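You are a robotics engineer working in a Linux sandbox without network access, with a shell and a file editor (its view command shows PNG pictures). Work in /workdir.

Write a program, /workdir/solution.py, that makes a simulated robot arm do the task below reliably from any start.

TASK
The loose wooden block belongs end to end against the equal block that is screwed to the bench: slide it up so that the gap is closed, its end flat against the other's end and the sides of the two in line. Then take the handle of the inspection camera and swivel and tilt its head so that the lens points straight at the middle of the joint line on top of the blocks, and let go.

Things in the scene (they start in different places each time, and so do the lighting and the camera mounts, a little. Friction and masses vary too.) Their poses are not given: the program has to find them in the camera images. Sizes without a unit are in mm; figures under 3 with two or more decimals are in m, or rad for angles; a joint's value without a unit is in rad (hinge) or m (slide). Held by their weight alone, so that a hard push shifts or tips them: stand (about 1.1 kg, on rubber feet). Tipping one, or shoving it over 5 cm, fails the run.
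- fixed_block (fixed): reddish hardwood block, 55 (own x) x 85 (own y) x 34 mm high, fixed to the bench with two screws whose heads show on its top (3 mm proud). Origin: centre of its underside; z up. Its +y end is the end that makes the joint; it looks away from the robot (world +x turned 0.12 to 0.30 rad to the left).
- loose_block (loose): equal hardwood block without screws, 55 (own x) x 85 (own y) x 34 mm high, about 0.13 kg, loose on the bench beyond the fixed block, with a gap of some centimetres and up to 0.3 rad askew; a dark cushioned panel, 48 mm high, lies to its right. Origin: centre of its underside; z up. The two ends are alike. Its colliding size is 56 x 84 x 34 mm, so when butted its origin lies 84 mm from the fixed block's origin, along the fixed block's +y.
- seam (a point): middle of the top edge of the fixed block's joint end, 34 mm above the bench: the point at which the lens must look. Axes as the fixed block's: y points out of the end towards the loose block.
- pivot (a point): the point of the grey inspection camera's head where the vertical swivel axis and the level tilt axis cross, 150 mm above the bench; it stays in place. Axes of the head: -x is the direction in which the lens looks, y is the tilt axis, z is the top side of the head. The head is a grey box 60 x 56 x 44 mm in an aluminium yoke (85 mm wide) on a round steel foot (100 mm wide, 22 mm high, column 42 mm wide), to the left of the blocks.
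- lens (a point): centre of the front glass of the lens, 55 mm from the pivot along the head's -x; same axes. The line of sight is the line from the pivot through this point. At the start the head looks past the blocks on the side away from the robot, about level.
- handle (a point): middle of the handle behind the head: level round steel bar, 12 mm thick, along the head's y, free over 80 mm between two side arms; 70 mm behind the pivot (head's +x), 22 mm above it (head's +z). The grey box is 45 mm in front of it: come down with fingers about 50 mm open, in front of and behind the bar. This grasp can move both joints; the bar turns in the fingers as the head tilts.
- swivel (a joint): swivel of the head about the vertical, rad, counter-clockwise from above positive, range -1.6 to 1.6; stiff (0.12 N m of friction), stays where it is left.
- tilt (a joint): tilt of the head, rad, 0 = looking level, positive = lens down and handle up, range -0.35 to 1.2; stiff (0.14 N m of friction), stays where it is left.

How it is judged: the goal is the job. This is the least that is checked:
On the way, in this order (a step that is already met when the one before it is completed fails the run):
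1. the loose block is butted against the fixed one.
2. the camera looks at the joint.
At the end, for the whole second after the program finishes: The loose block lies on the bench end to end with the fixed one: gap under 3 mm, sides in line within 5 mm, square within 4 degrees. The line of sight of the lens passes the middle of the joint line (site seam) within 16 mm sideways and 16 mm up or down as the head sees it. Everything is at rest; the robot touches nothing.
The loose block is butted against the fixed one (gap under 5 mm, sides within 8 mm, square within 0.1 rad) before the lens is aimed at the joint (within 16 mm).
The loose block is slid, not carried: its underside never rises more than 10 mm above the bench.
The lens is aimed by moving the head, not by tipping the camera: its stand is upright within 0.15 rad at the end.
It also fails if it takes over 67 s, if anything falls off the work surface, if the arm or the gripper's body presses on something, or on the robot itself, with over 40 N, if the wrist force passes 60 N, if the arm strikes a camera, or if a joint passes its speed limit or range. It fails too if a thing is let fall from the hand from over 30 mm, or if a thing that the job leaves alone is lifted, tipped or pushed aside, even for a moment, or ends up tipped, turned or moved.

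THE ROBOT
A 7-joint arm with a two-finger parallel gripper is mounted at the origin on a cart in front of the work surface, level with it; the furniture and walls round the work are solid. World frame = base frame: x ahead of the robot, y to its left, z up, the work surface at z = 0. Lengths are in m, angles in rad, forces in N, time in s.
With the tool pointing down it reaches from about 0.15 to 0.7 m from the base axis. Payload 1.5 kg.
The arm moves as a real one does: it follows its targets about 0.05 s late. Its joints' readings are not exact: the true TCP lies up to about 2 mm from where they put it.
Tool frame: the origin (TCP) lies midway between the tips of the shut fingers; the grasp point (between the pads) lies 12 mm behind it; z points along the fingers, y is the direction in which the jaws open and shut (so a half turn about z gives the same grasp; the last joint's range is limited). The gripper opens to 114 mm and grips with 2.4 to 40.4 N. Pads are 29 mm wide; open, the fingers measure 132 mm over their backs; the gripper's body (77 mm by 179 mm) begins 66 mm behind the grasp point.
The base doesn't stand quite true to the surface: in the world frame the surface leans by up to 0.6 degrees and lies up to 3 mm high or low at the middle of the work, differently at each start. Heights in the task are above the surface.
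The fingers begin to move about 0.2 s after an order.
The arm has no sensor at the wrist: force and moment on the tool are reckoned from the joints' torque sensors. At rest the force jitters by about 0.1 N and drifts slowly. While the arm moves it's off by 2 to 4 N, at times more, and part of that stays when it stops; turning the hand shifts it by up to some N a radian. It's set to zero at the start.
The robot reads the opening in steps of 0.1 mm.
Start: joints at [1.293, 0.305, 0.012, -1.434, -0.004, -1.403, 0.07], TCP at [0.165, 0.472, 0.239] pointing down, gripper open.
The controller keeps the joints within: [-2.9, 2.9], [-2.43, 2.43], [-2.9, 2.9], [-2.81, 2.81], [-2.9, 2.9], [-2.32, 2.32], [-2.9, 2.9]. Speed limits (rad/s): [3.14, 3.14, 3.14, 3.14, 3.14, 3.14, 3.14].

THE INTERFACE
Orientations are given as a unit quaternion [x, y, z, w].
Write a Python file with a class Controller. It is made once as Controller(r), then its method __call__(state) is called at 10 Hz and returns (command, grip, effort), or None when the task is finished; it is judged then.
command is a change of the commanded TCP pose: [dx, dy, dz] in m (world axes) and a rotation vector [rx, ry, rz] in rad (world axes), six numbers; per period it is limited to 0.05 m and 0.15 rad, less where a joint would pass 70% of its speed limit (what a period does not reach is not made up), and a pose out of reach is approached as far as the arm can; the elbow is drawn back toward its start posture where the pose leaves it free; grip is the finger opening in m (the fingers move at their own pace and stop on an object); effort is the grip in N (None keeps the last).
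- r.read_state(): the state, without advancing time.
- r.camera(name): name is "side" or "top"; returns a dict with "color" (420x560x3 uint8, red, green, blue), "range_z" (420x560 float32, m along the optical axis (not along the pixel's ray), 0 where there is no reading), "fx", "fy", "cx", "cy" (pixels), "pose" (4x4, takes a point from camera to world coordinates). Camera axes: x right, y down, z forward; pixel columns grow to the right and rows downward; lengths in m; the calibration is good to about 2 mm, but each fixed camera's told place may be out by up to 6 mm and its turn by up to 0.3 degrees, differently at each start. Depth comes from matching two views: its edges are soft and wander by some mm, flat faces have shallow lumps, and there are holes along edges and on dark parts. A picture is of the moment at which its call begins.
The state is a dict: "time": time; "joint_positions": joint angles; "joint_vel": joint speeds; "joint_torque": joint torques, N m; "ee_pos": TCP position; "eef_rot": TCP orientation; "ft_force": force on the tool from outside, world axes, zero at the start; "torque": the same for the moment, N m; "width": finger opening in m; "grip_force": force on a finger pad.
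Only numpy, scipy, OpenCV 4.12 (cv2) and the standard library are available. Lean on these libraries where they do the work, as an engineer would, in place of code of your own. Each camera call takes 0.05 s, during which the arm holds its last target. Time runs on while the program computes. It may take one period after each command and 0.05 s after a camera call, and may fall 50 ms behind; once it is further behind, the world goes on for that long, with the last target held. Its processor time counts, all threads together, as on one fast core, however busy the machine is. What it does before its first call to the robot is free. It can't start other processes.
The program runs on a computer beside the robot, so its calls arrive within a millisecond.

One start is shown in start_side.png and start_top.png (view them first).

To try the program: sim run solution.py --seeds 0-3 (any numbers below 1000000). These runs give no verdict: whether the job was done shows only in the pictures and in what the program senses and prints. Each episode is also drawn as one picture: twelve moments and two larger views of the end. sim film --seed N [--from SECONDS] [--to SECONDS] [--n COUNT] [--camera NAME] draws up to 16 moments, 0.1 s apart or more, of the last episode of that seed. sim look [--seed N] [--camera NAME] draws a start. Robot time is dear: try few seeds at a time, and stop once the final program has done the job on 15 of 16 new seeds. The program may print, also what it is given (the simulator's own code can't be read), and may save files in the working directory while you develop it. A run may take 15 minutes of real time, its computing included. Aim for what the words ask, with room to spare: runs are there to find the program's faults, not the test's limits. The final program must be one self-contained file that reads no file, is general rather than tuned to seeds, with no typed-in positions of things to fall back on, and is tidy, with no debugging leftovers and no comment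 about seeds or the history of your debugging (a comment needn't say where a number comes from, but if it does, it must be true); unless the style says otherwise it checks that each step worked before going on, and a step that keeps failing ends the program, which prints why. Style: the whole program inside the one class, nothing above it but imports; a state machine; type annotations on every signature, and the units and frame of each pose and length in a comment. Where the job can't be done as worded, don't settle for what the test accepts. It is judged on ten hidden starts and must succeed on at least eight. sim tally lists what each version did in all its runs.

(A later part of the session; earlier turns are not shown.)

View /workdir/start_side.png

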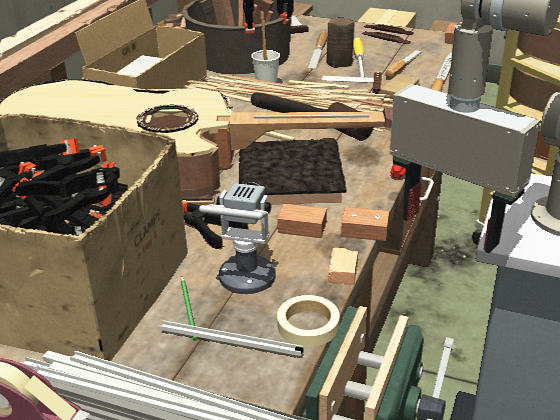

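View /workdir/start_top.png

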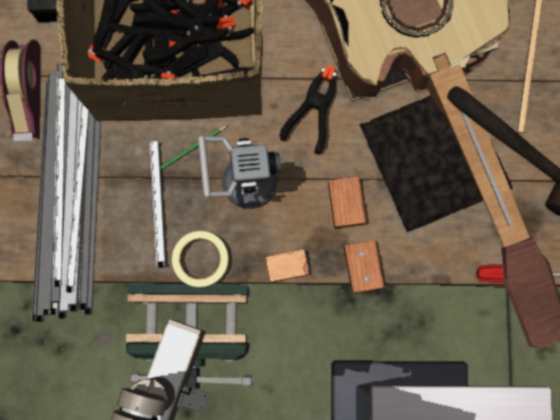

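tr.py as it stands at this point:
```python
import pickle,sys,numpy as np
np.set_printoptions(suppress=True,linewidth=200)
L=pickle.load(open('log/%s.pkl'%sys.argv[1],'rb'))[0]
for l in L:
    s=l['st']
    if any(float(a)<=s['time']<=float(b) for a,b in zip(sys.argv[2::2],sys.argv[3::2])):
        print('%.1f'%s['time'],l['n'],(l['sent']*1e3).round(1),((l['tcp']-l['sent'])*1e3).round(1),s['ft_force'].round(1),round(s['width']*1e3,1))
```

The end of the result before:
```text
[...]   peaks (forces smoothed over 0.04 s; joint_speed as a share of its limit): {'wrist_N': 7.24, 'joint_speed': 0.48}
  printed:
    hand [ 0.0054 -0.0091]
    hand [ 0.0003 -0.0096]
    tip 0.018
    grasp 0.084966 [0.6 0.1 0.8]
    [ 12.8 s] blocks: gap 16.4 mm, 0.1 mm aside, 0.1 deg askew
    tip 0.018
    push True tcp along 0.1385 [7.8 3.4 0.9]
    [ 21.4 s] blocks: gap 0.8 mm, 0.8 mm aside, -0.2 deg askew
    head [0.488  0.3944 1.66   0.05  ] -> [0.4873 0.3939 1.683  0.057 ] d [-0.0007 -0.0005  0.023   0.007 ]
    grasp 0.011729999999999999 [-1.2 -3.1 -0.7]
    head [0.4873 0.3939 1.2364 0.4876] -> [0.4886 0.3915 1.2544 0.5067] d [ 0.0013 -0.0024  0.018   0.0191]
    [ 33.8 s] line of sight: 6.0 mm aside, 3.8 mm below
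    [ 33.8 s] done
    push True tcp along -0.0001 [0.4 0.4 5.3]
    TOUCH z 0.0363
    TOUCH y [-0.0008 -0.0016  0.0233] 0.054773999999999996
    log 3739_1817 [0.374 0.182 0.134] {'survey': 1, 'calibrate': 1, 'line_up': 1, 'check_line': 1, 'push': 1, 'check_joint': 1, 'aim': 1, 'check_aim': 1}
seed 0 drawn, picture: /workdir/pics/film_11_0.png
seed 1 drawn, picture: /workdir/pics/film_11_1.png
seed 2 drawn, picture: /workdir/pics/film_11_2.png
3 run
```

```bash
cd /workdir; cat > sw.py <<'E'
import pickle,sys,numpy as np
from scipy.spatial.transform import Rotation as R
np.set_printoptions(suppress=True,linewidth=200)
for k in sys.argv[1:]:
    L,V,*_=pickle.load(open('log/%s.pkl'%k,'rb'));print(k)
    h=[v for v in V if v['name']=='side'][1]['head'];piv=np.array([h[0],h[1],.15])
    i=next(i for i,l in enumerate(L) if .01<l['st']['width']<.0135 and L[i+3]['st']['width']>.01 and L[i+3]['st']['width']<.0135)
    F0=np.mean([l['st']['ft_force'] for l in L[i-8:i-3]],0)
    for l in L[i-5:i+52]:
        s=l['st'];d=l['tcp']-piv;az=np.arctan2(d[1],d[0]);el=np.arctan2(d[2],np.hypot(*d[:2]));B=R.from_euler('ZY',[az,-el]).inv()
        print('%.1f az %.3f el %.3f r %.1f rs %.1f'%(s['time'],az,el,np.linalg.norm(d)*1e3,np.linalg.norm(l['sent']-piv)*1e3),'err',(B.apply(l['tcp']-l['sent'])*1e3).round(1),'F',B.apply(s['ft_force']-F0).round(1),'tooltilt %.3f'%np.arccos(-R.from_quat(s['eef_rot']).as_matrix()[2,2]),round(s['width']*1e3,1))
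E
python3 sw.py 3938_1793 3796_2069 3739_1817; python3 tr.py 3938_1793 7 11.2
```

```text
3938_1793
26.6 az 1.772 el 0.042 r 70.6 rs 70.3 err [0.3 0.1 0.9] F [-0.5  0.2  0.1] tooltilt 0.062 44.0
26.7 az 1.771 el 0.041 r 70.6 rs 70.3 err [0.3 0.  0.8] F [-0.   0.1 -0.1] tooltilt 0.062 44.0
26.8 az 1.772 el 0.039 r 70.6 rs 70.3 err [0.3 0.1 0.7] F [-0.7 -0.6  0.2] tooltilt 0.063 37.0
26.9 az 1.772 el 0.037 r 70.6 rs 70.3 err [0.2 0.1 0.6] F [-1.   0.   0.2] tooltilt 0.063 26.2
27.0 az 1.772 el 0.036 r 70.6 rs 70.3 err [0.2 0.1 0.4] F [-0.3 -0.2  0.3] tooltilt 0.063 15.0
27.1 az 1.772 el 0.036 r 69.7 rs 70.3 err [-0.6  0.1  0.5] F [ 0.5 -1.5  0.1] tooltilt 0.063 11.7
27.2 az 1.773 el 0.036 r 69.8 rs 70.3 err [-0.6  0.1  0.4] F [ 0.3 -1.6  0.9] tooltilt 0.065 11.7
27.3 az 1.772 el 0.031 r 69.8 rs 69.8 err [ 0.   0.2 -0. ] F [ 0.4 -1.8  1.3] tooltilt 0.064 11.7
27.4 az 1.772 el 0.019 r 70.0 rs 69.8 err [ 0.2  0.6 -1.2] F [ 1.4 -2.2  3.9] tooltilt 0.061 11.7
27.5 az 1.773 el -0.001 r 70.3 rs 69.8 err [ 0.5  1.1 -3.2] F [ 2.2 -0.8  4.1] tooltilt 0.055 11.7
27.6 az 1.772 el -0.007 r 70.4 rs 70.0 err [ 0.6  1.7 -4.4] F [ 2.5 -0.2  2. ] tooltilt 0.046 11.7
27.7 az 1.758 el -0.004 r 70.6 rs 70.1 err [ 0.7  1.7 -5.2] F [ 1.4 -0.6 -0.6] tooltilt 0.032 11.7
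27.8 az 1.740 el 0.020 r 70.5 rs 70.2 err [ 0.4  1.5 -4.6] F [ 0.8  1.  -0.7] tooltilt 0.017 11.7
27.9 az 1.717 el 0.051 r 70.3 rs 70.3 err [ 0.1  1.  -3.8] F [ 1.5 -0.7 -2.3] tooltilt 0.003 11.7
28.0 az 1.695 el 0.081 r 70.2 rs 70.3 err [-0.   0.8 -3.1] F [ 1.2 -0.3 -2.9] tooltilt 0.023 11.7
28.1 az 1.673 el 0.112 r 70.0 rs 70.3 err [-0.2  0.6 -2.5] F [ 1.  -1.5 -2.2] tooltilt 0.044 11.7
28.2 az 1.649 el 0.144 r 69.8 rs 70.2 err [-0.4  0.4 -1.9] F [ 0.3 -0.8 -4.2] tooltilt 0.067 11.7
28.3 az 1.625 el 0.176 r 69.6 rs 70.1 err [-0.4  0.3 -1.4] F [ 1.1 -2.1 -3.3] tooltilt 0.092 11.7
28.4 az 1.601 el 0.205 r 69.5 rs 69.9 err [-0.5  0.2 -1.2] F [ 1.2 -2.1 -2.4] tooltilt 0.117 11.7
28.5 az 1.576 el 0.233 r 69.3 rs 69.8 err [-0.5  0.2 -1.1] F [ 0.2 -1.8 -2.4] tooltilt 0.143 11.7
28.6 az 1.551 el 0.262 r 69.0 rs 69.6 err [-0.6  0.1 -1. ] F [ 0.9 -2.3 -3.7] tooltilt 0.170 11.7
28.7 az 1.522 el 0.291 r 68.6 rs 69.5 err [-0.9 -0.2 -0.8] F [ 0.7 -1.8 -3. ] tooltilt 0.197 11.7
28.8 az 1.492 el 0.321 r 68.1 rs 69.2 err [-1.1 -0.5 -0.7] F [ 0.7 -1.6 -3.6] tooltilt 0.224 11.7
28.9 az 1.462 el 0.351 r 67.4 rs 68.9 err [-1.4 -0.8 -0.5] F [-0.2 -2.3 -1.5] tooltilt 0.249 11.7
29.0 az 1.442 el 0.382 r 66.4 rs 68.4 err [-2.  -0.6 -0.1] F [ 0.1 -2.4 -1.9] tooltilt 0.273 11.7
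29.1 az 1.418 el 0.413 r 65.8 rs 67.8 err [-2.  -0.6  0.2] F [-1.2 -2.7 -1.3] tooltilt 0.299 11.7
29.2 az 1.386 el 0.445 r 65.1 rs 67.2 err [-2.1 -1.2  0.7] F [ 0.5 -2.2 -2.3] tooltilt 0.325 11.7
29.3 az 1.357 el 0.478 r 64.1 rs 66.6 err [-2.5 -1.7  1.3] F [ 0.1 -2.5 -1.4] tooltilt 0.349 11.7
29.4 az 1.335 el 0.503 r 63.9 rs 66.3 err [-2.4 -1.7  1.5] F [-0.2 -2.4 -2.5] tooltilt 0.372 11.7
29.5 az 1.314 el 0.521 r 64.2 rs 66.3 err [-2.1 -1.9  1.3] F [-0.3 -2.2 -0.6] tooltilt 0.395 11.7
29.6 az 1.291 el 0.536 r 64.2 rs 66.3 err [-2.1 -2.2  1.1] F [-1.5 -2.7 -1.9] tooltilt 0.415 11.7
29.7 az 1.252 el 0.558 r 63.8 rs 66.3 err [-2.5 -3.6  1.4] F [-0.3 -4.5 -1.2] tooltilt 0.433 11.7
29.8 az 1.252 el 0.565 r 64.2 rs 66.3 err [-2.1 -2.8  1. ] F [ 1.6 -2.5 -1. ] tooltilt 0.448 11.7
29.9 az 1.258 el 0.569 r 64.4 rs 66.3 err [-1.9 -1.9  0.5] F [ 0.2 -1.9 -1.3] tooltilt 0.461 11.8
30.0 az 1.268 el 0.570 r 64.6 rs 66.3 err [-1.8 -0.9 -0. ] F [-0.2 -3.4 -0.5] tooltilt 0.470 11.8
30.1 az 1.271 el 0.571 r 64.6 rs 66.3 err [-1.7 -0.5 -0.3] F [-1.4 -3.8  0.2] tooltilt 0.477 11.8
30.2 az 1.274 el 0.571 r 64.8 rs 66.3 err [-1.6 -0.2 -0.4] F [-0.6 -3.6 -0.7] tooltilt 0.480 11.8
30.3 az 1.278 el 0.569 r 64.9 rs 66.3 err [-1.4 -0.  -0.5] F [-1.  -4.1 -0.4] tooltilt 0.481 11.8
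30.4 az 1.282 el 0.567 r 65.1 rs 66.3 err [-1.2  0.2 -0.7] F [-1.6 -4.6 -1.2] tooltilt 0.482 11.8
30.5 az 1.282 el 0.566 r 65.2 rs 66.3 err [-1.2  0.2 -0.7] F [-1.7 -5.1 -1.1] tooltilt 0.482 11.8
30.6 az 1.282 el 0.567 r 65.3 rs 66.3 err [-1.1  0.2 -0.7] F [-1.7 -5.1 -0.8] tooltilt 0.482 11.8
30.7 az 1.282 el 0.568 r 65.4 rs 66.3 err [-1.   0.2 -0.6] F [-1.8 -4.9 -0.8] tooltilt 0.482 11.8
30.8 az 1.280 el 0.566 r 65.4 rs 65.4 err [ 0.1 -0.1 -0.1] F [-1.4 -4.8  0.3] tooltilt 0.483 11.8
30.9 az 1.279 el 0.566 r 65.4 rs 65.4 err [ 0.1 -0.1 -0.1] F [-1.  -4.6  1.2] tooltilt 0.483 11.8
31.0 az 1.281 el 0.566 r 65.4 rs 65.4 err [ 0.1 -0.  -0.1] F [-1.3 -4.6  1.2] tooltilt 0.483 11.8
31.1 az 1.338 el 0.557 r 68.0 rs 65.4 err [ 2.7  3.1 -0.8] F [ 0.7 -1.3  1.4] tooltilt 0.487 18.9
31.2 az 1.414 el 0.531 r 70.9 rs 65.4 err [ 6.   7.3 -2.6] F [-0.5 -0.9 -0.1] tooltilt 0.488 29.6
31.3 az 1.377 el 0.540 r 69.1 rs 65.4 err [ 4.   5.2 -2. ] F [-0.6 -1.9  0.5] tooltilt 0.485 38.4
31.4 az 1.323 el 0.556 r 66.9 rs 65.4 err [ 1.6  2.3 -0.8] F [ 0.4 -1.6  0.1] tooltilt 0.485 39.8
31.5 az 1.282 el 0.567 r 65.4 rs 65.4 err [ 0.1  0.  -0. ] F [-0.7 -0.8  1.3] tooltilt 0.483 40.0
31.6 az 1.288 el 0.576 r 65.6 rs 65.9 err [-0.2  0.4 -2. ] F [-0.2 -0.8  0.6] tooltilt 0.483 40.0
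31.7 az 1.332 el 0.631 r 65.8 rs 67.6 err [-1.6  2.6 -5.2] F [ 0.1 -1.9  0.1] tooltilt 0.480 40.0
31.8 az 1.362 el 0.746 r 67.0 rs 71.3 err [-3.8  3.9 -6.8] F [-1.  -1.   1.4] tooltilt 0.478 40.0
31.9 az 1.328 el 0.899 r 72.1 rs 76.8 err [-4.5  2.1 -5.6] F [ 0.2 -2.5  1.1] tooltilt 0.480 40.0
32.0 az 1.309 el 1.032 r 79.3 rs 83.4 err [-4.   1.2 -4.5] F [ 0.6 -0.8 -0.7] tooltilt 0.482 40.0
32.1 az 1.294 el 1.133 r 86.6 rs 90.0 err [-3.3  0.5 -3.3] F [-0.1 -1.6 -0.3] tooltilt 0.483 40.0
32.2 az 1.281 el 1.201 r 92.7 rs 94.9 err [-2.2  0.1 -2. ] F [ 0.  -0.5 -0.5] tooltilt 0.484 40.0
3796_2069
25.9 az 1.753 el 0.227 r 70.3 rs 70.3 err [-0.1  0.2 -0.8] F [ 0.4 -0.3  0.1] tooltilt 0.144 44.0
26.0 az 1.753 el 0.224 r 70.2 rs 70.3 err [-0.1  0.2 -1. ] F [ 0.3 -0.6  0.2] tooltilt 0.143 44.0
26.1 az 1.754 el 0.221 r 70.2 rs 70.3 err [-0.2  0.2 -1.2] F [-0.8 -0.4  0.2] tooltilt 0.143 37.0
26.2 az 1.754 el 0.219 r 70.1 rs 70.3 err [-0.2  0.2 -1.4] F [-0.3  1.1 -0. ] tooltilt 0.143 26.2
26.3 az 1.754 el 0.216 r 70.1 rs 70.3 err [-0.2  0.2 -1.5] F [-0.1  0.4 -0.3] tooltilt 0.143 15.0
26.4 az 1.754 el 0.215 r 71.1 rs 70.3 err [ 0.7  0.2 -1.7] F [ 1.  -0.3  0.8] tooltilt 0.145 11.7
26.5 az 1.754 el 0.214 r 71.1 rs 70.3 err [ 0.7  0.2 -1.7] F [0.4 0.6 1.2] tooltilt 0.145 11.7
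26.6 az 1.754 el 0.214 r 71.1 rs 71.1 err [ 0.   0.4 -1.8] F [0.2 0.6 1.3] tooltilt 0.145 11.7
26.7 az 1.754 el 0.214 r 71.1 rs 71.1 err [ 0.   0.7 -2.1] F [0.2 1.  2.2] tooltilt 0.146 11.7
26.8 az 1.753 el 0.215 r 71.1 rs 71.1 err [ 0.1  1.3 -2.5] F [-0.1  1.8  1.1] tooltilt 0.152 11.7
26.9 az 1.743 el 0.218 r 71.0 rs 71.1 err [ 0.   1.5 -2.9] F [ 0.6  1.1 -0.3] tooltilt 0.159 11.7
27.0 az 1.722 el 0.235 r 70.8 rs 71.1 err [-0.2  1.1 -2.5] F [ 1.4  1.8 -2.5] tooltilt 0.169 11.7
27.1 az 1.698 el 0.254 r 70.5 rs 71.0 err [-0.5  0.6 -2.1] F [ 0.3  0.4 -1.3] tooltilt 0.181 11.7
27.2 az 1.674 el 0.273 r 70.2 rs 70.8 err [-0.7  0.4 -1.8] F [-0.8  0.9 -1.9] tooltilt 0.195 11.7
27.3 az 1.650 el 0.292 r 69.8 rs 70.6 err [-0.8  0.3 -1.6] F [-0.3  0.4 -2.8] tooltilt 0.210 11.7
27.4 az 1.624 el 0.313 r 69.4 rs 70.4 err [-1.   0.1 -1.4] F [ 0.8  1.2 -3.8] tooltilt 0.226 11.7
27.5 az 1.598 el 0.333 r 68.8 rs 70.1 err [-1.3  0.1 -1.2] F [-2.2  0.4 -4.1] tooltilt 0.242 11.7
27.6 az 1.572 el 0.357 r 68.2 rs 69.7 err [-1.5  0.2 -1. ] F [-0.7  0.2 -3.7] tooltilt 0.262 11.7
27.7 az 1.535 el 0.383 r 67.5 rs 69.3 err [-1.7 -0.4 -0.6] F [-1.   0.8 -2.5] tooltilt 0.283 11.7
27.8 az 1.495 el 0.410 r 66.8 rs 68.7 err [-1.9 -1.1 -0.1] F [ 0.2  0.1 -2.7] tooltilt 0.305 11.7
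27.9 az 1.469 el 0.431 r 66.4 rs 68.2 err [-1.7 -0.9 -0.2] F [ 0.1 -0.7 -3.3] tooltilt 0.325 11.7
28.0 az 1.440 el 0.453 r 65.9 rs 67.6 err [-1.7 -0.8 -0.1] F [-0.  -0.1 -1.9] tooltilt 0.347 11.7
28.1 az 1.406 el 0.478 r 65.5 rs 67.1 err [-1.7 -1.   0.1] F [-1.9 -0.3 -2.5] tooltilt 0.368 11.7
28.2 az 1.373 el 0.503 r 65.0 rs 66.6 err [-1.6 -1.2  0.3] F [-1.   0.6 -2.9] tooltilt 0.389 11.7
28.3 az 1.339 el 0.528 r 64.6 rs 66.3 err [-1.8 -1.5  0.6] F [-0.8  0.3 -1.3] tooltilt 0.410 11.7
28.4 az 1.305 el 0.552 r 64.3 rs 66.3 err [-2.1 -1.7  0.8] F [-1.3 -0.7 -1.1] tooltilt 0.430 11.7
28.5 az 1.278 el 0.573 r 64.1 rs 66.3 err [-2.3 -1.8  0.9] F [-1.5  0.3 -0.7] tooltilt 0.450 11.7
28.6 az 1.255 el 0.590 r 64.0 rs 66.3 err [-2.3 -1.5  0.7] F [-2.6  0.7 -1.8] tooltilt 0.468 11.7
28.7 az 1.242 el 0.599 r 64.1 rs 66.3 err [-2.3 -0.9  0.2] F [-3.6  0.4 -2.1] tooltilt 0.486 11.7
28.8 az 1.231 el 0.608 r 64.2 rs 66.3 err [-2.2 -0.3 -0.3] F [-4.   0.3 -2. ] tooltilt 0.503 11.7
28.9 az 1.220 el 0.618 r 64.3 rs 66.3 err [-2.   0.2 -0.6] F [-2.9  2.3 -2.4] tooltilt 0.518 11.7
29.0 az 1.209 el 0.628 r 64.5 rs 66.3 err [-1.8  0.5 -0.8] F [-4.3 -0.4 -3.2] tooltilt 0.532 11.7
29.1 az 1.198 el 0.638 r 64.6 rs 66.3 err [-1.8  0.8 -0.9] F [-3.8  0.2 -2.6] tooltilt 0.544 11.7
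29.2 az 1.190 el 0.647 r 64.8 rs 66.3 err [-1.6  1.  -0.9] F [-3.8  1.3 -3.4] tooltilt 0.554 11.7
29.3 az 1.182 el 0.654 r 64.9 rs 66.3 err [-1.4  1.  -0.8] F [-4.6  2.4 -2.3] tooltilt 0.562 11.7
29.4 az 1.174 el 0.661 r 65.2 rs 66.3 err [-1.1  0.9 -0.7] F [-4.7  2.7 -1.5] tooltilt 0.568 11.7
29.5 az 1.169 el 0.665 r 65.4 rs 66.3 err [-1.   0.8 -0.5] F [-5.1  2.4 -2.3] tooltilt 0.571 11.7
29.6 az 1.168 el 0.664 r 65.5 rs 66.3 err [-0.9  0.7 -0.5] F [-4.   2.  -2.3] tooltilt 0.572 11.7
29.7 az 1.167 el 0.664 r 65.5 rs 66.3 err [-0.8  0.6 -0.6] F [-4.6  2.  -2.2] tooltilt 0.572 11.7
29.8 az 1.167 el 0.664 r 65.5 rs 66.3 err [-0.8  0.6 -0.6] F [-5.1  2.3 -2.2] tooltilt 0.572 11.7
29.9 az 1.165 el 0.664 r 65.6 rs 66.3 err [-0.7  0.6 -0.6] F [-5.2  1.9 -2.4] tooltilt 0.572 11.7
30.0 az 1.165 el 0.664 r 65.7 rs 66.3 err [-0.7  0.6 -0.5] F [-5.3  2.2 -2.7] tooltilt 0.572 11.7
30.1 az 1.164 el 0.663 r 65.7 rs 65.7 err [ 0.1 -0.  -0.1] F [-5.4  2.8 -0.9] tooltilt 0.572 11.7
30.2 az 1.164 el 0.663 r 65.8 rs 65.7 err [ 0.1 -0.1 -0.1] F [-4.8  3.1 -1.3] tooltilt 0.573 11.7
30.3 az 1.164 el 0.663 r 65.8 rs 65.7 err [ 0.1 -0.1 -0.1] F [-4.6  2.9 -1.8] tooltilt 0.573 11.7
30.4 az 1.167 el 0.664 r 68.9 rs 65.7 err [3.2 0.1 0. ] F [ 1.2  0.9 -0.8] tooltilt 0.580 18.7
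30.5 az 1.227 el 0.652 r 70.7 rs 65.7 err [ 5.1  3.2 -0.9] F [-0.5  0.5 -2. ] tooltilt 0.581 29.5
30.6 az 1.258 el 0.646 r 70.7 rs 65.7 err [ 5.3  4.8 -1.3] F [-0.1  3.2 -0.7] tooltilt 0.579 38.2
30.7 az 1.207 el 0.661 r 69.0 rs 65.7 err [ 3.4  2.2 -0.2] F [-0.2  2.8 -0.8] tooltilt 0.577 39.8
30.8 az 1.174 el 0.670 r 67.8 rs 65.7 err [2.1 0.4 0.4] F [ 0.1  2.3 -1.9] tooltilt 0.576 40.0
30.9 az 1.168 el 0.680 r 66.3 rs 66.1 err [ 0.2  0.1 -1.6] F [-0.5  1.  -0.3] tooltilt 0.573 40.0
31.0 az 1.184 el 0.740 r 66.4 rs 67.9 err [-1.4  0.9 -4.3] F [-1.   1.8 -0.5] tooltilt 0.571 40.0
31.1 az 1.228 el 0.851 r 68.6 rs 71.5 err [-2.6  2.8 -6. ] F [-1.5  2.6 -2.2] tooltilt 0.570 40.0
31.2 az 1.237 el 0.995 r 71.5 rs 76.9 err [-5.2  2.8 -5.6] F [-2.1  2.7 -0.8] tooltilt 0.568 40.0
31.3 az 1.212 el 1.130 r 78.0 rs 83.5 err [-5.3  1.6 -4.3] F [-0.9  2.5  0.9] tooltilt 0.569 40.0
31.4 az 1.188 el 1.231 r 85.9 rs 90.0 err [-4.1  0.8 -3.1] F [-1.1  1.5 -0.3] tooltilt 0.571 40.0
31.5 az 1.169 el 1.298 r 92.3 rs 95.0 err [-2.6  0.3 -1.9] F [-1.2  1.3  0.1] tooltilt 0.573 40.0
3739_1817
26.4 az 1.687 el 0.125 r 70.1 rs 70.3 err [-0.2  0.3 -2.3] F [ 0.3  0.3 -0.4] tooltilt 0.065 44.0
26.5 az 1.688 el 0.125 r 70.0 rs 70.3 err [-0.3  0.4 -2.3] F [-0.8  0.9 -0.6] tooltilt 0.065 44.0
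26.6 az 1.687 el 0.133 r 70.1 rs 70.3 err [-0.2  0.3 -1.7] F [-1.2  1.5 -0.1] tooltilt 0.065 37.0
26.7 az 1.687 el 0.141 r 70.2 rs 70.3 err [-0.1  0.3 -1.1] F [-1.2  1.2 -0.2] tooltilt 0.066 26.2
26.8 az 1.687 el 0.146 r 70.3 rs 70.3 err [-0.   0.3 -0.8] F [-0.2  1.5  1.1] tooltilt 0.066 15.0
26.9 az 1.685 el 0.148 r 69.2 rs 70.3 err [-1.2  0.1 -0.6] F [ 1.1  1.4 -0.6] tooltilt 0.066 11.7
27.0 az 1.686 el 0.147 r 69.3 rs 70.3 err [-1.1  0.2 -0.7] F [-0.6  0.9 -0.8] tooltilt 0.065 11.7
27.1 az 1.686 el 0.147 r 69.2 rs 69.3 err [-0.   0.3 -0.8] F [ 0.2  1.2 -1.5] tooltilt 0.066 11.7
27.2 az 1.686 el 0.148 r 69.3 rs 69.2 err [ 0.1  0.8 -1.2] F [-0.3  0.5 -2.4] tooltilt 0.070 11.7
27.3 az 1.681 el 0.151 r 69.3 rs 69.3 err [ 0.1  1.1 -1.6] F [ 1.1  2.2 -3. ] tooltilt 0.078 11.7
27.4 az 1.667 el 0.164 r 69.3 rs 69.3 err [ 0.1  1.  -1.5] F [-0.4  0.9 -1.5] tooltilt 0.089 11.7
27.5 az 1.651 el 0.181 r 69.3 rs 69.3 err [ 0.1  1.  -1.4] F [ 0.2  0.7 -2.2] tooltilt 0.104 11.7
27.6 az 1.633 el 0.199 r 69.3 rs 69.3 err [ 0.   1.  -1.4] F [ 1.   0.2 -1.8] tooltilt 0.121 11.7
27.7 az 1.613 el 0.220 r 69.4 rs 69.3 err [ 0.1  1.  -1.3] F [ 1.6  0.9 -3.7] tooltilt 0.140 11.7
27.8 az 1.592 el 0.242 r 69.4 rs 69.3 err [ 0.1  1.1 -1.3] F [-0.4  2.5 -3.5] tooltilt 0.161 11.7
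27.9 az 1.569 el 0.264 r 69.4 rs 69.3 err [ 0.1  1.2 -1.4] F [ 0.9  1.6 -4. ] tooltilt 0.184 11.7
28.0 az 1.546 el 0.288 r 69.5 rs 69.4 err [ 0.2  1.3 -1.4] F [-0.2  0.8 -4.6] tooltilt 0.207 11.7
28.1 az 1.519 el 0.314 r 69.5 rs 69.4 err [ 0.1  1.3 -1.4] F [ 1.6  0.2 -2.9] tooltilt 0.232 11.7
28.2 az 1.492 el 0.340 r 69.6 rs 69.5 err [ 0.1  1.2 -1.3] F [-0.1  1.  -3.4] tooltilt 0.258 11.7
28.3 az 1.465 el 0.367 r 69.6 rs 69.5 err [ 0.1  1.2 -1.2] F [ 0.5  0.5 -3.6] tooltilt 0.284 11.7
28.4 az 1.436 el 0.394 r 69.6 rs 69.5 err [ 0.1  1.  -1.1] F [ 0.1 -0.5 -4.1] tooltilt 0.309 11.7
28.5 az 1.406 el 0.421 r 69.4 rs 69.5 err [-0.1  0.8 -1. ] F [-0.6  0.3 -3.7] tooltilt 0.334 11.7
28.6 az 1.376 el 0.448 r 69.2 rs 69.5 err [-0.3  0.5 -0.9] F [ 0.7 -0.6 -2.8] tooltilt 0.358 11.7
28.7 az 1.348 el 0.473 r 69.0 rs 69.4 err [-0.4  0.2 -0.7] F [ 1.1  1.  -4. ] tooltilt 0.381 11.7
28.8 az 1.322 el 0.498 r 68.8 rs 69.3 err [-0.5  0.  -0.5] F [ 0.4  0.9 -2.9] tooltilt 0.404 11.7
28.9 az 1.299 el 0.519 r 68.6 rs 69.1 err [-0.5 -0.1 -0.4] F [-0.3  1.2 -3.3] tooltilt 0.425 11.7
29.0 az 1.276 el 0.539 r 68.4 rs 69.0 err [-0.6 -0.4 -0.2] F [-0.4  1.1 -3.3] tooltilt 0.444 11.7
29.1 az 1.254 el 0.557 r 68.3 rs 68.8 err [-0.6 -0.8 -0.1] F [ 0.1  0.5 -1.7] tooltilt 0.462 11.7
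29.2 az 1.239 el 0.570 r 68.1 rs 68.6 err [-0.5 -0.9  0. ] F [-0.4  1.8 -1.9] tooltilt 0.476 11.7
29.3 az 1.225 el 0.582 r 68.0 rs 68.5 err [-0.5 -1.1  0.1] F [ 0.7  1.5 -3.7] tooltilt 0.487 11.7
29.4 az 1.215 el 0.590 r 67.9 rs 68.4 err [-0.4 -1.3  0.3] F [ 1.1  1.6 -0.8] tooltilt 0.494 11.7
29.5 az 1.209 el 0.594 r 67.8 rs 68.2 err [-0.4 -1.5  0.4] F [ 0.3  1.3 -1.9] tooltilt 0.498 11.7
29.6 az 1.211 el 0.594 r 67.9 rs 68.1 err [-0.2 -1.5  0.4] F [ 0.3  0.8 -1.8] tooltilt 0.499 11.7
29.7 az 1.212 el 0.593 r 67.9 rs 68.0 err [-0.1 -1.4  0.4] F [ 1.1  0.6 -1.2] tooltilt 0.500 11.7
29.8 az 1.213 el 0.593 r 67.9 rs 68.0 err [-0.1 -1.3  0.4] F [ 0.5  0.6 -0.8] tooltilt 0.500 11.7
29.9 az 1.212 el 0.593 r 67.9 rs 68.0 err [-0.1 -1.4  0.4] F [ 0.6  0.6 -0.9] tooltilt 0.500 11.7
30.0 az 1.213 el 0.593 r 67.9 rs 67.9 err [-0.1 -1.3  0.4] F [ 0.8  0.7 -0.4] tooltilt 0.500 11.7
30.1 az 1.212 el 0.593 r 67.9 rs 67.9 err [ 0.  -0.1 -0. ] F [ 1.2  0.4 -0.8] tooltilt 0.500 11.7
30.2 az 1.211 el 0.592 r 67.9 rs 67.9 err [ 0.  -0.1 -0.1] F [ 1.4  0.5 -0.7] tooltilt 0.500 11.7
30.3 az 1.211 el 0.592 r 67.9 rs 67.9 err [ 0.1 -0.1 -0.1] F [ 1.6  0.5 -0.4] tooltilt 0.500 11.7
30.4 az 1.253 el 0.577 r 67.3 rs 67.9 err [-0.6  2.3 -1.1] F [ 0.3  1.  -1.4] tooltilt 0.498 18.7
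30.5 az 1.295 el 0.565 r 68.5 rs 67.9 err [ 0.8  4.6 -2. ] F [-0.3  0.9 -2.5] tooltilt 0.498 29.5
30.6 az 1.290 el 0.566 r 68.6 rs 67.9 err [ 0.9  4.3 -1.9] F [ 0.1  1.6 -1.6] tooltilt 0.499 38.2
30.7 az 1.244 el 0.577 r 67.5 rs 67.9 err [-0.4  1.7 -1.1] F [ 0.9  1.1 -2. ] tooltilt 0.498 39.8
30.8 az 1.215 el 0.584 r 66.8 rs 67.9 err [-1.   0.1 -0.6] F [-0.1  1.2 -1.3] tooltilt 0.498 40.0
30.9 az 1.203 el 0.603 r 67.1 rs 68.3 err [-1.2 -0.6 -1.9] F [-0.1  0.7 -1.2] tooltilt 0.499 40.0
31.0 az 1.226 el 0.667 r 67.1 rs 69.9 err [-2.6  0.6 -4.1] F [ 0.2  0.9 -2.7] tooltilt 0.497 40.0
31.1 az 1.272 el 0.776 r 68.6 rs 73.1 err [-4.2  2.6 -5.7] F [-1.   1.5 -2.5] tooltilt 0.495 40.0
31.2 az 1.268 el 0.913 r 73.7 rs 78.1 err [-4.2  2.  -5.4] F [-0.9  1.7 -2.1] tooltilt 0.496 40.0
31.3 az 1.268 el 1.038 r 80.6 rs 84.3 err [-3.5  1.6 -4.8] F [-1.2  0.8 -2. ] tooltilt 0.498 40.0
31.4 az 1.272 el 1.136 r 87.5 rs 90.4 err [-2.7  1.4 -4. ] F [-0.3  0.  -2.2] tooltilt 0.499 40.0
31.5 az 1.257 el 1.206 r 93.1 rs 95.1 err [-1.9  0.7 -2.5] F [-1.6  2.5 -1.8] tooltilt 0.499 40.0
31.6 az 1.242 el 1.242 r 96.4 rs 96.9 err [-0.5  0.2 -0.8] F [ 0.5  1.3 -1.8] tooltilt 0.499 40.0
31.7 az 1.242 el 1.256 r 97.3 rs 98.9 err [-1.6  0.2 -0.2] F [-0.3  0.7 -2. ] tooltilt 0.498 40.0
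31.8 az 1.242 el 1.265 r 99.6 rs 102.5 err [-2.9  0.2 -0.4] F [-1.2  1.6 -3. ] tooltilt 0.497 40.0
31.9 az 1.230 el 1.273 r 103.2 rs 104.5 err [-1.4 -0.2 -0.2] F [ 0.1  2.8 -0.3] tooltilt 0.498 40.0
32.0 az 1.245 el 1.289 r 104.1 rs 103.9 err [ 0.2 -1.6 -0.7] F [-1.5  1.6 -0.7] tooltilt 0.496 40.0
7.0 3 [534.5 193.8  18. ] [-0.6  0.  -0.8] [-3.7 -0.  -1.1] 96.0
7.1 3 [534.5 193.8  18. ] [-0.7 -0.1 -0.8] [-3.8  0.4 -0.8] 96.0
7.2 3 [534.5 193.8  18. ] [-0.8 -0.2 -0.8] [-3.3  1.1 -0.9] 96.0
7.3 3 [534.5 193.8  18. ] [-0.8 -0.2 -0.7] [-2.8  0.5 -1.1] 96.0
7.4 3 [534.5 193.8  18. ] [-0.9 -0.2 -0.7] [-2.7  0.3 -1.1] 96.0
7.5 3 [534.5 193.8  18. ] [-0.9 -0.2 -0.7] [-2.2  0.5 -1.1] 96.0
7.6 3 [534.5 193.8  18. ] [-1.1 -0.3 -0.9] [-1.9  0.8 -1.2] 96.0
7.7 3 [534.5 193.8  18. ] [-1.1 -0.3 -1. ] [-1.6  1.1 -1.5] 96.0
7.8 3 [534.5 193.8  18. ] [-1.2 -0.3 -1.1] [-1.3  1.2 -1.5] 96.0
7.9 3 [534.5 193.8  18. ] [-1.2 -0.3 -1.1] [-1.   1.2 -1.2] 96.0
8.0 3 [534.5 193.8  18. ] [-0.8 -0.2 -0.8] [-2.2  0.6 -0.7] 96.0
8.1 3 [534.5 193.8  18. ] [-0.6 -0.1 -0.7] [-1.6  1.1 -0.6] 89.0
8.2 3 [534.5 193.8  18. ] [-0.2  0.1 -0.6] [-1.9  0.5 -0.7] 85.0
8.3 3 [534.5 193.8  18. ] [-0.2  0.1 -0.6] [-2.1  0.4 -0.7] 85.0
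8.4 3 [533.9 193.7  18. ] [ 0.3  0.1 -0.6] [-2.4  0.5 -1.3] 85.0
8.5 3 [532.3 193.6  18. ] [ 1.7  0.5 -0.6] [-1.4  0.9 -0.5] 85.0
8.6 3 [529.7 193.5  18. ] [ 4.   0.4 -0.6] [-1.6 -0.4  4. ] 85.0
8.7 3 [526.5 193.3  19.1] [ 4.2 -0.6 -1.7] [-1.5  0.8  1.7] 85.0
8.8 3 [522.7 193.1  19.5] [ 2.9 -1.7 -2.2] [-2.1  0.6 -0.6] 85.0
8.9 3 [518.6 192.9  19.3] [ 1.8 -0.7 -1.9] [-1.5 -0.4 -0.3] 85.0
9.0 3 [514.3 192.7  19.1] [ 1.1  0.2 -1.7] [-3.6 -0.7 -1.2] 85.0
9.1 3 [510.  192.4  18.7] [ 0.6  1.4 -1.2] [-1.9 -0.3 -2.4] 85.0
9.2 3 [505.9 192.2  18. ] [ 0.6  2.4 -0.6] [-2.1  0.3 -0.5] 85.0
9.3 3 [502.1 192.   18. ] [ 0.8  1.4 -0.7] [-2.1 -0.  -1.5] 85.0
9.4 3 [498.9 191.8  18. ] [ 0.7  0.8 -0.6] [-3.2 -0.  -2.1] 85.0
9.5 3 [496.3 191.7  18. ] [ 0.5  0.4 -0.6] [-0.8  0.  -2.8] 85.0
9.6 3 [494.7 191.6  18. ] [ 0.   0.1 -0.6] [-2.7 -0.4 -1.4] 85.0
9.7 3 [494.1 191.6  18. ] [-0.5 -0.1 -0.6] [-2.5 -1.2 -1.9] 85.0
9.8 3 [494.1 191.6  18. ] [-0.7 -0.1 -0.6] [-1.8 -1.3 -1.6] 85.0
9.9 3 [493.4 191.4  17.4] [ 0.1  0.1 -0. ] [-2.  -0.9  0.2] 85.0
10.0 3 [493.4 191.4  17.4] [ 0.2  0.2 -0.1] [-2.5 -1.5  0.6] 85.0
10.1 3 [493.4 191.4  17.4] [ 0.2  0.2 -0.1] [-2.6 -1.1  1.1] 85.0
10.2 3 [493.4 191.4  17.4] [ 0.   0.  -0.2] [-1.9 -1.3  0.1] 89.8
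10.3 3 [493.4 191.4  17.4] [-0.  -0.  -0.2] [-1.5 -1.6  0.1] 90.9
10.4 3 [493.4 191.4  17.4] [-0.1 -0.  -0.2] [-1.7 -1.1  0.2] 91.0
10.5 3 [493.4 191.4  18.6] [-0.1  0.  -1.3] [-2.  -0.1  0. ] 91.0
10.6 3 [493.4 191.4  21.9] [-1.3 -0.6 -2.9] [-1.1  0.2 -0.1] 91.0
10.7 3 [493.4 191.4  26.3] [-2.7 -1.3 -3.9] [-2.8  0.1 -0.2] 91.0
10.8 3 [493.4 191.4  31.1] [-2.3 -0.6 -3.6] [-2.5  0.5 -0.3] 91.0
10.9 3 [493.4 191.4  35.5] [-1.3 -0.1 -2.9] [-1.7  0.8 -1.8] 91.0
11.0 3 [493.4 191.4  38.7] [-0.7  0.  -2. ] [-2.   0.3 -2.1] 91.0
11.1 3 [493.4 191.4  40. ] [-0.4  0.1 -0.9] [-3.4 -0.5 -1.9] 91.0
```

```bash
cd /workdir; sim film --seed 0 --from 27.2 --to 31.7 --n 16 --camera side; ls -t pics | head -2; python3 -c "
import cv2,glob,os
f=max(glob.glob('pics/*'),key=os.path.getmtime);print(f,cv2.imread(f).shape)"
```

```text
picture: /workdir/pics/part_0_0.png
part_0_0.png
film_11_2.png
pics/part_0_0.png (900, 1200, 3)
```

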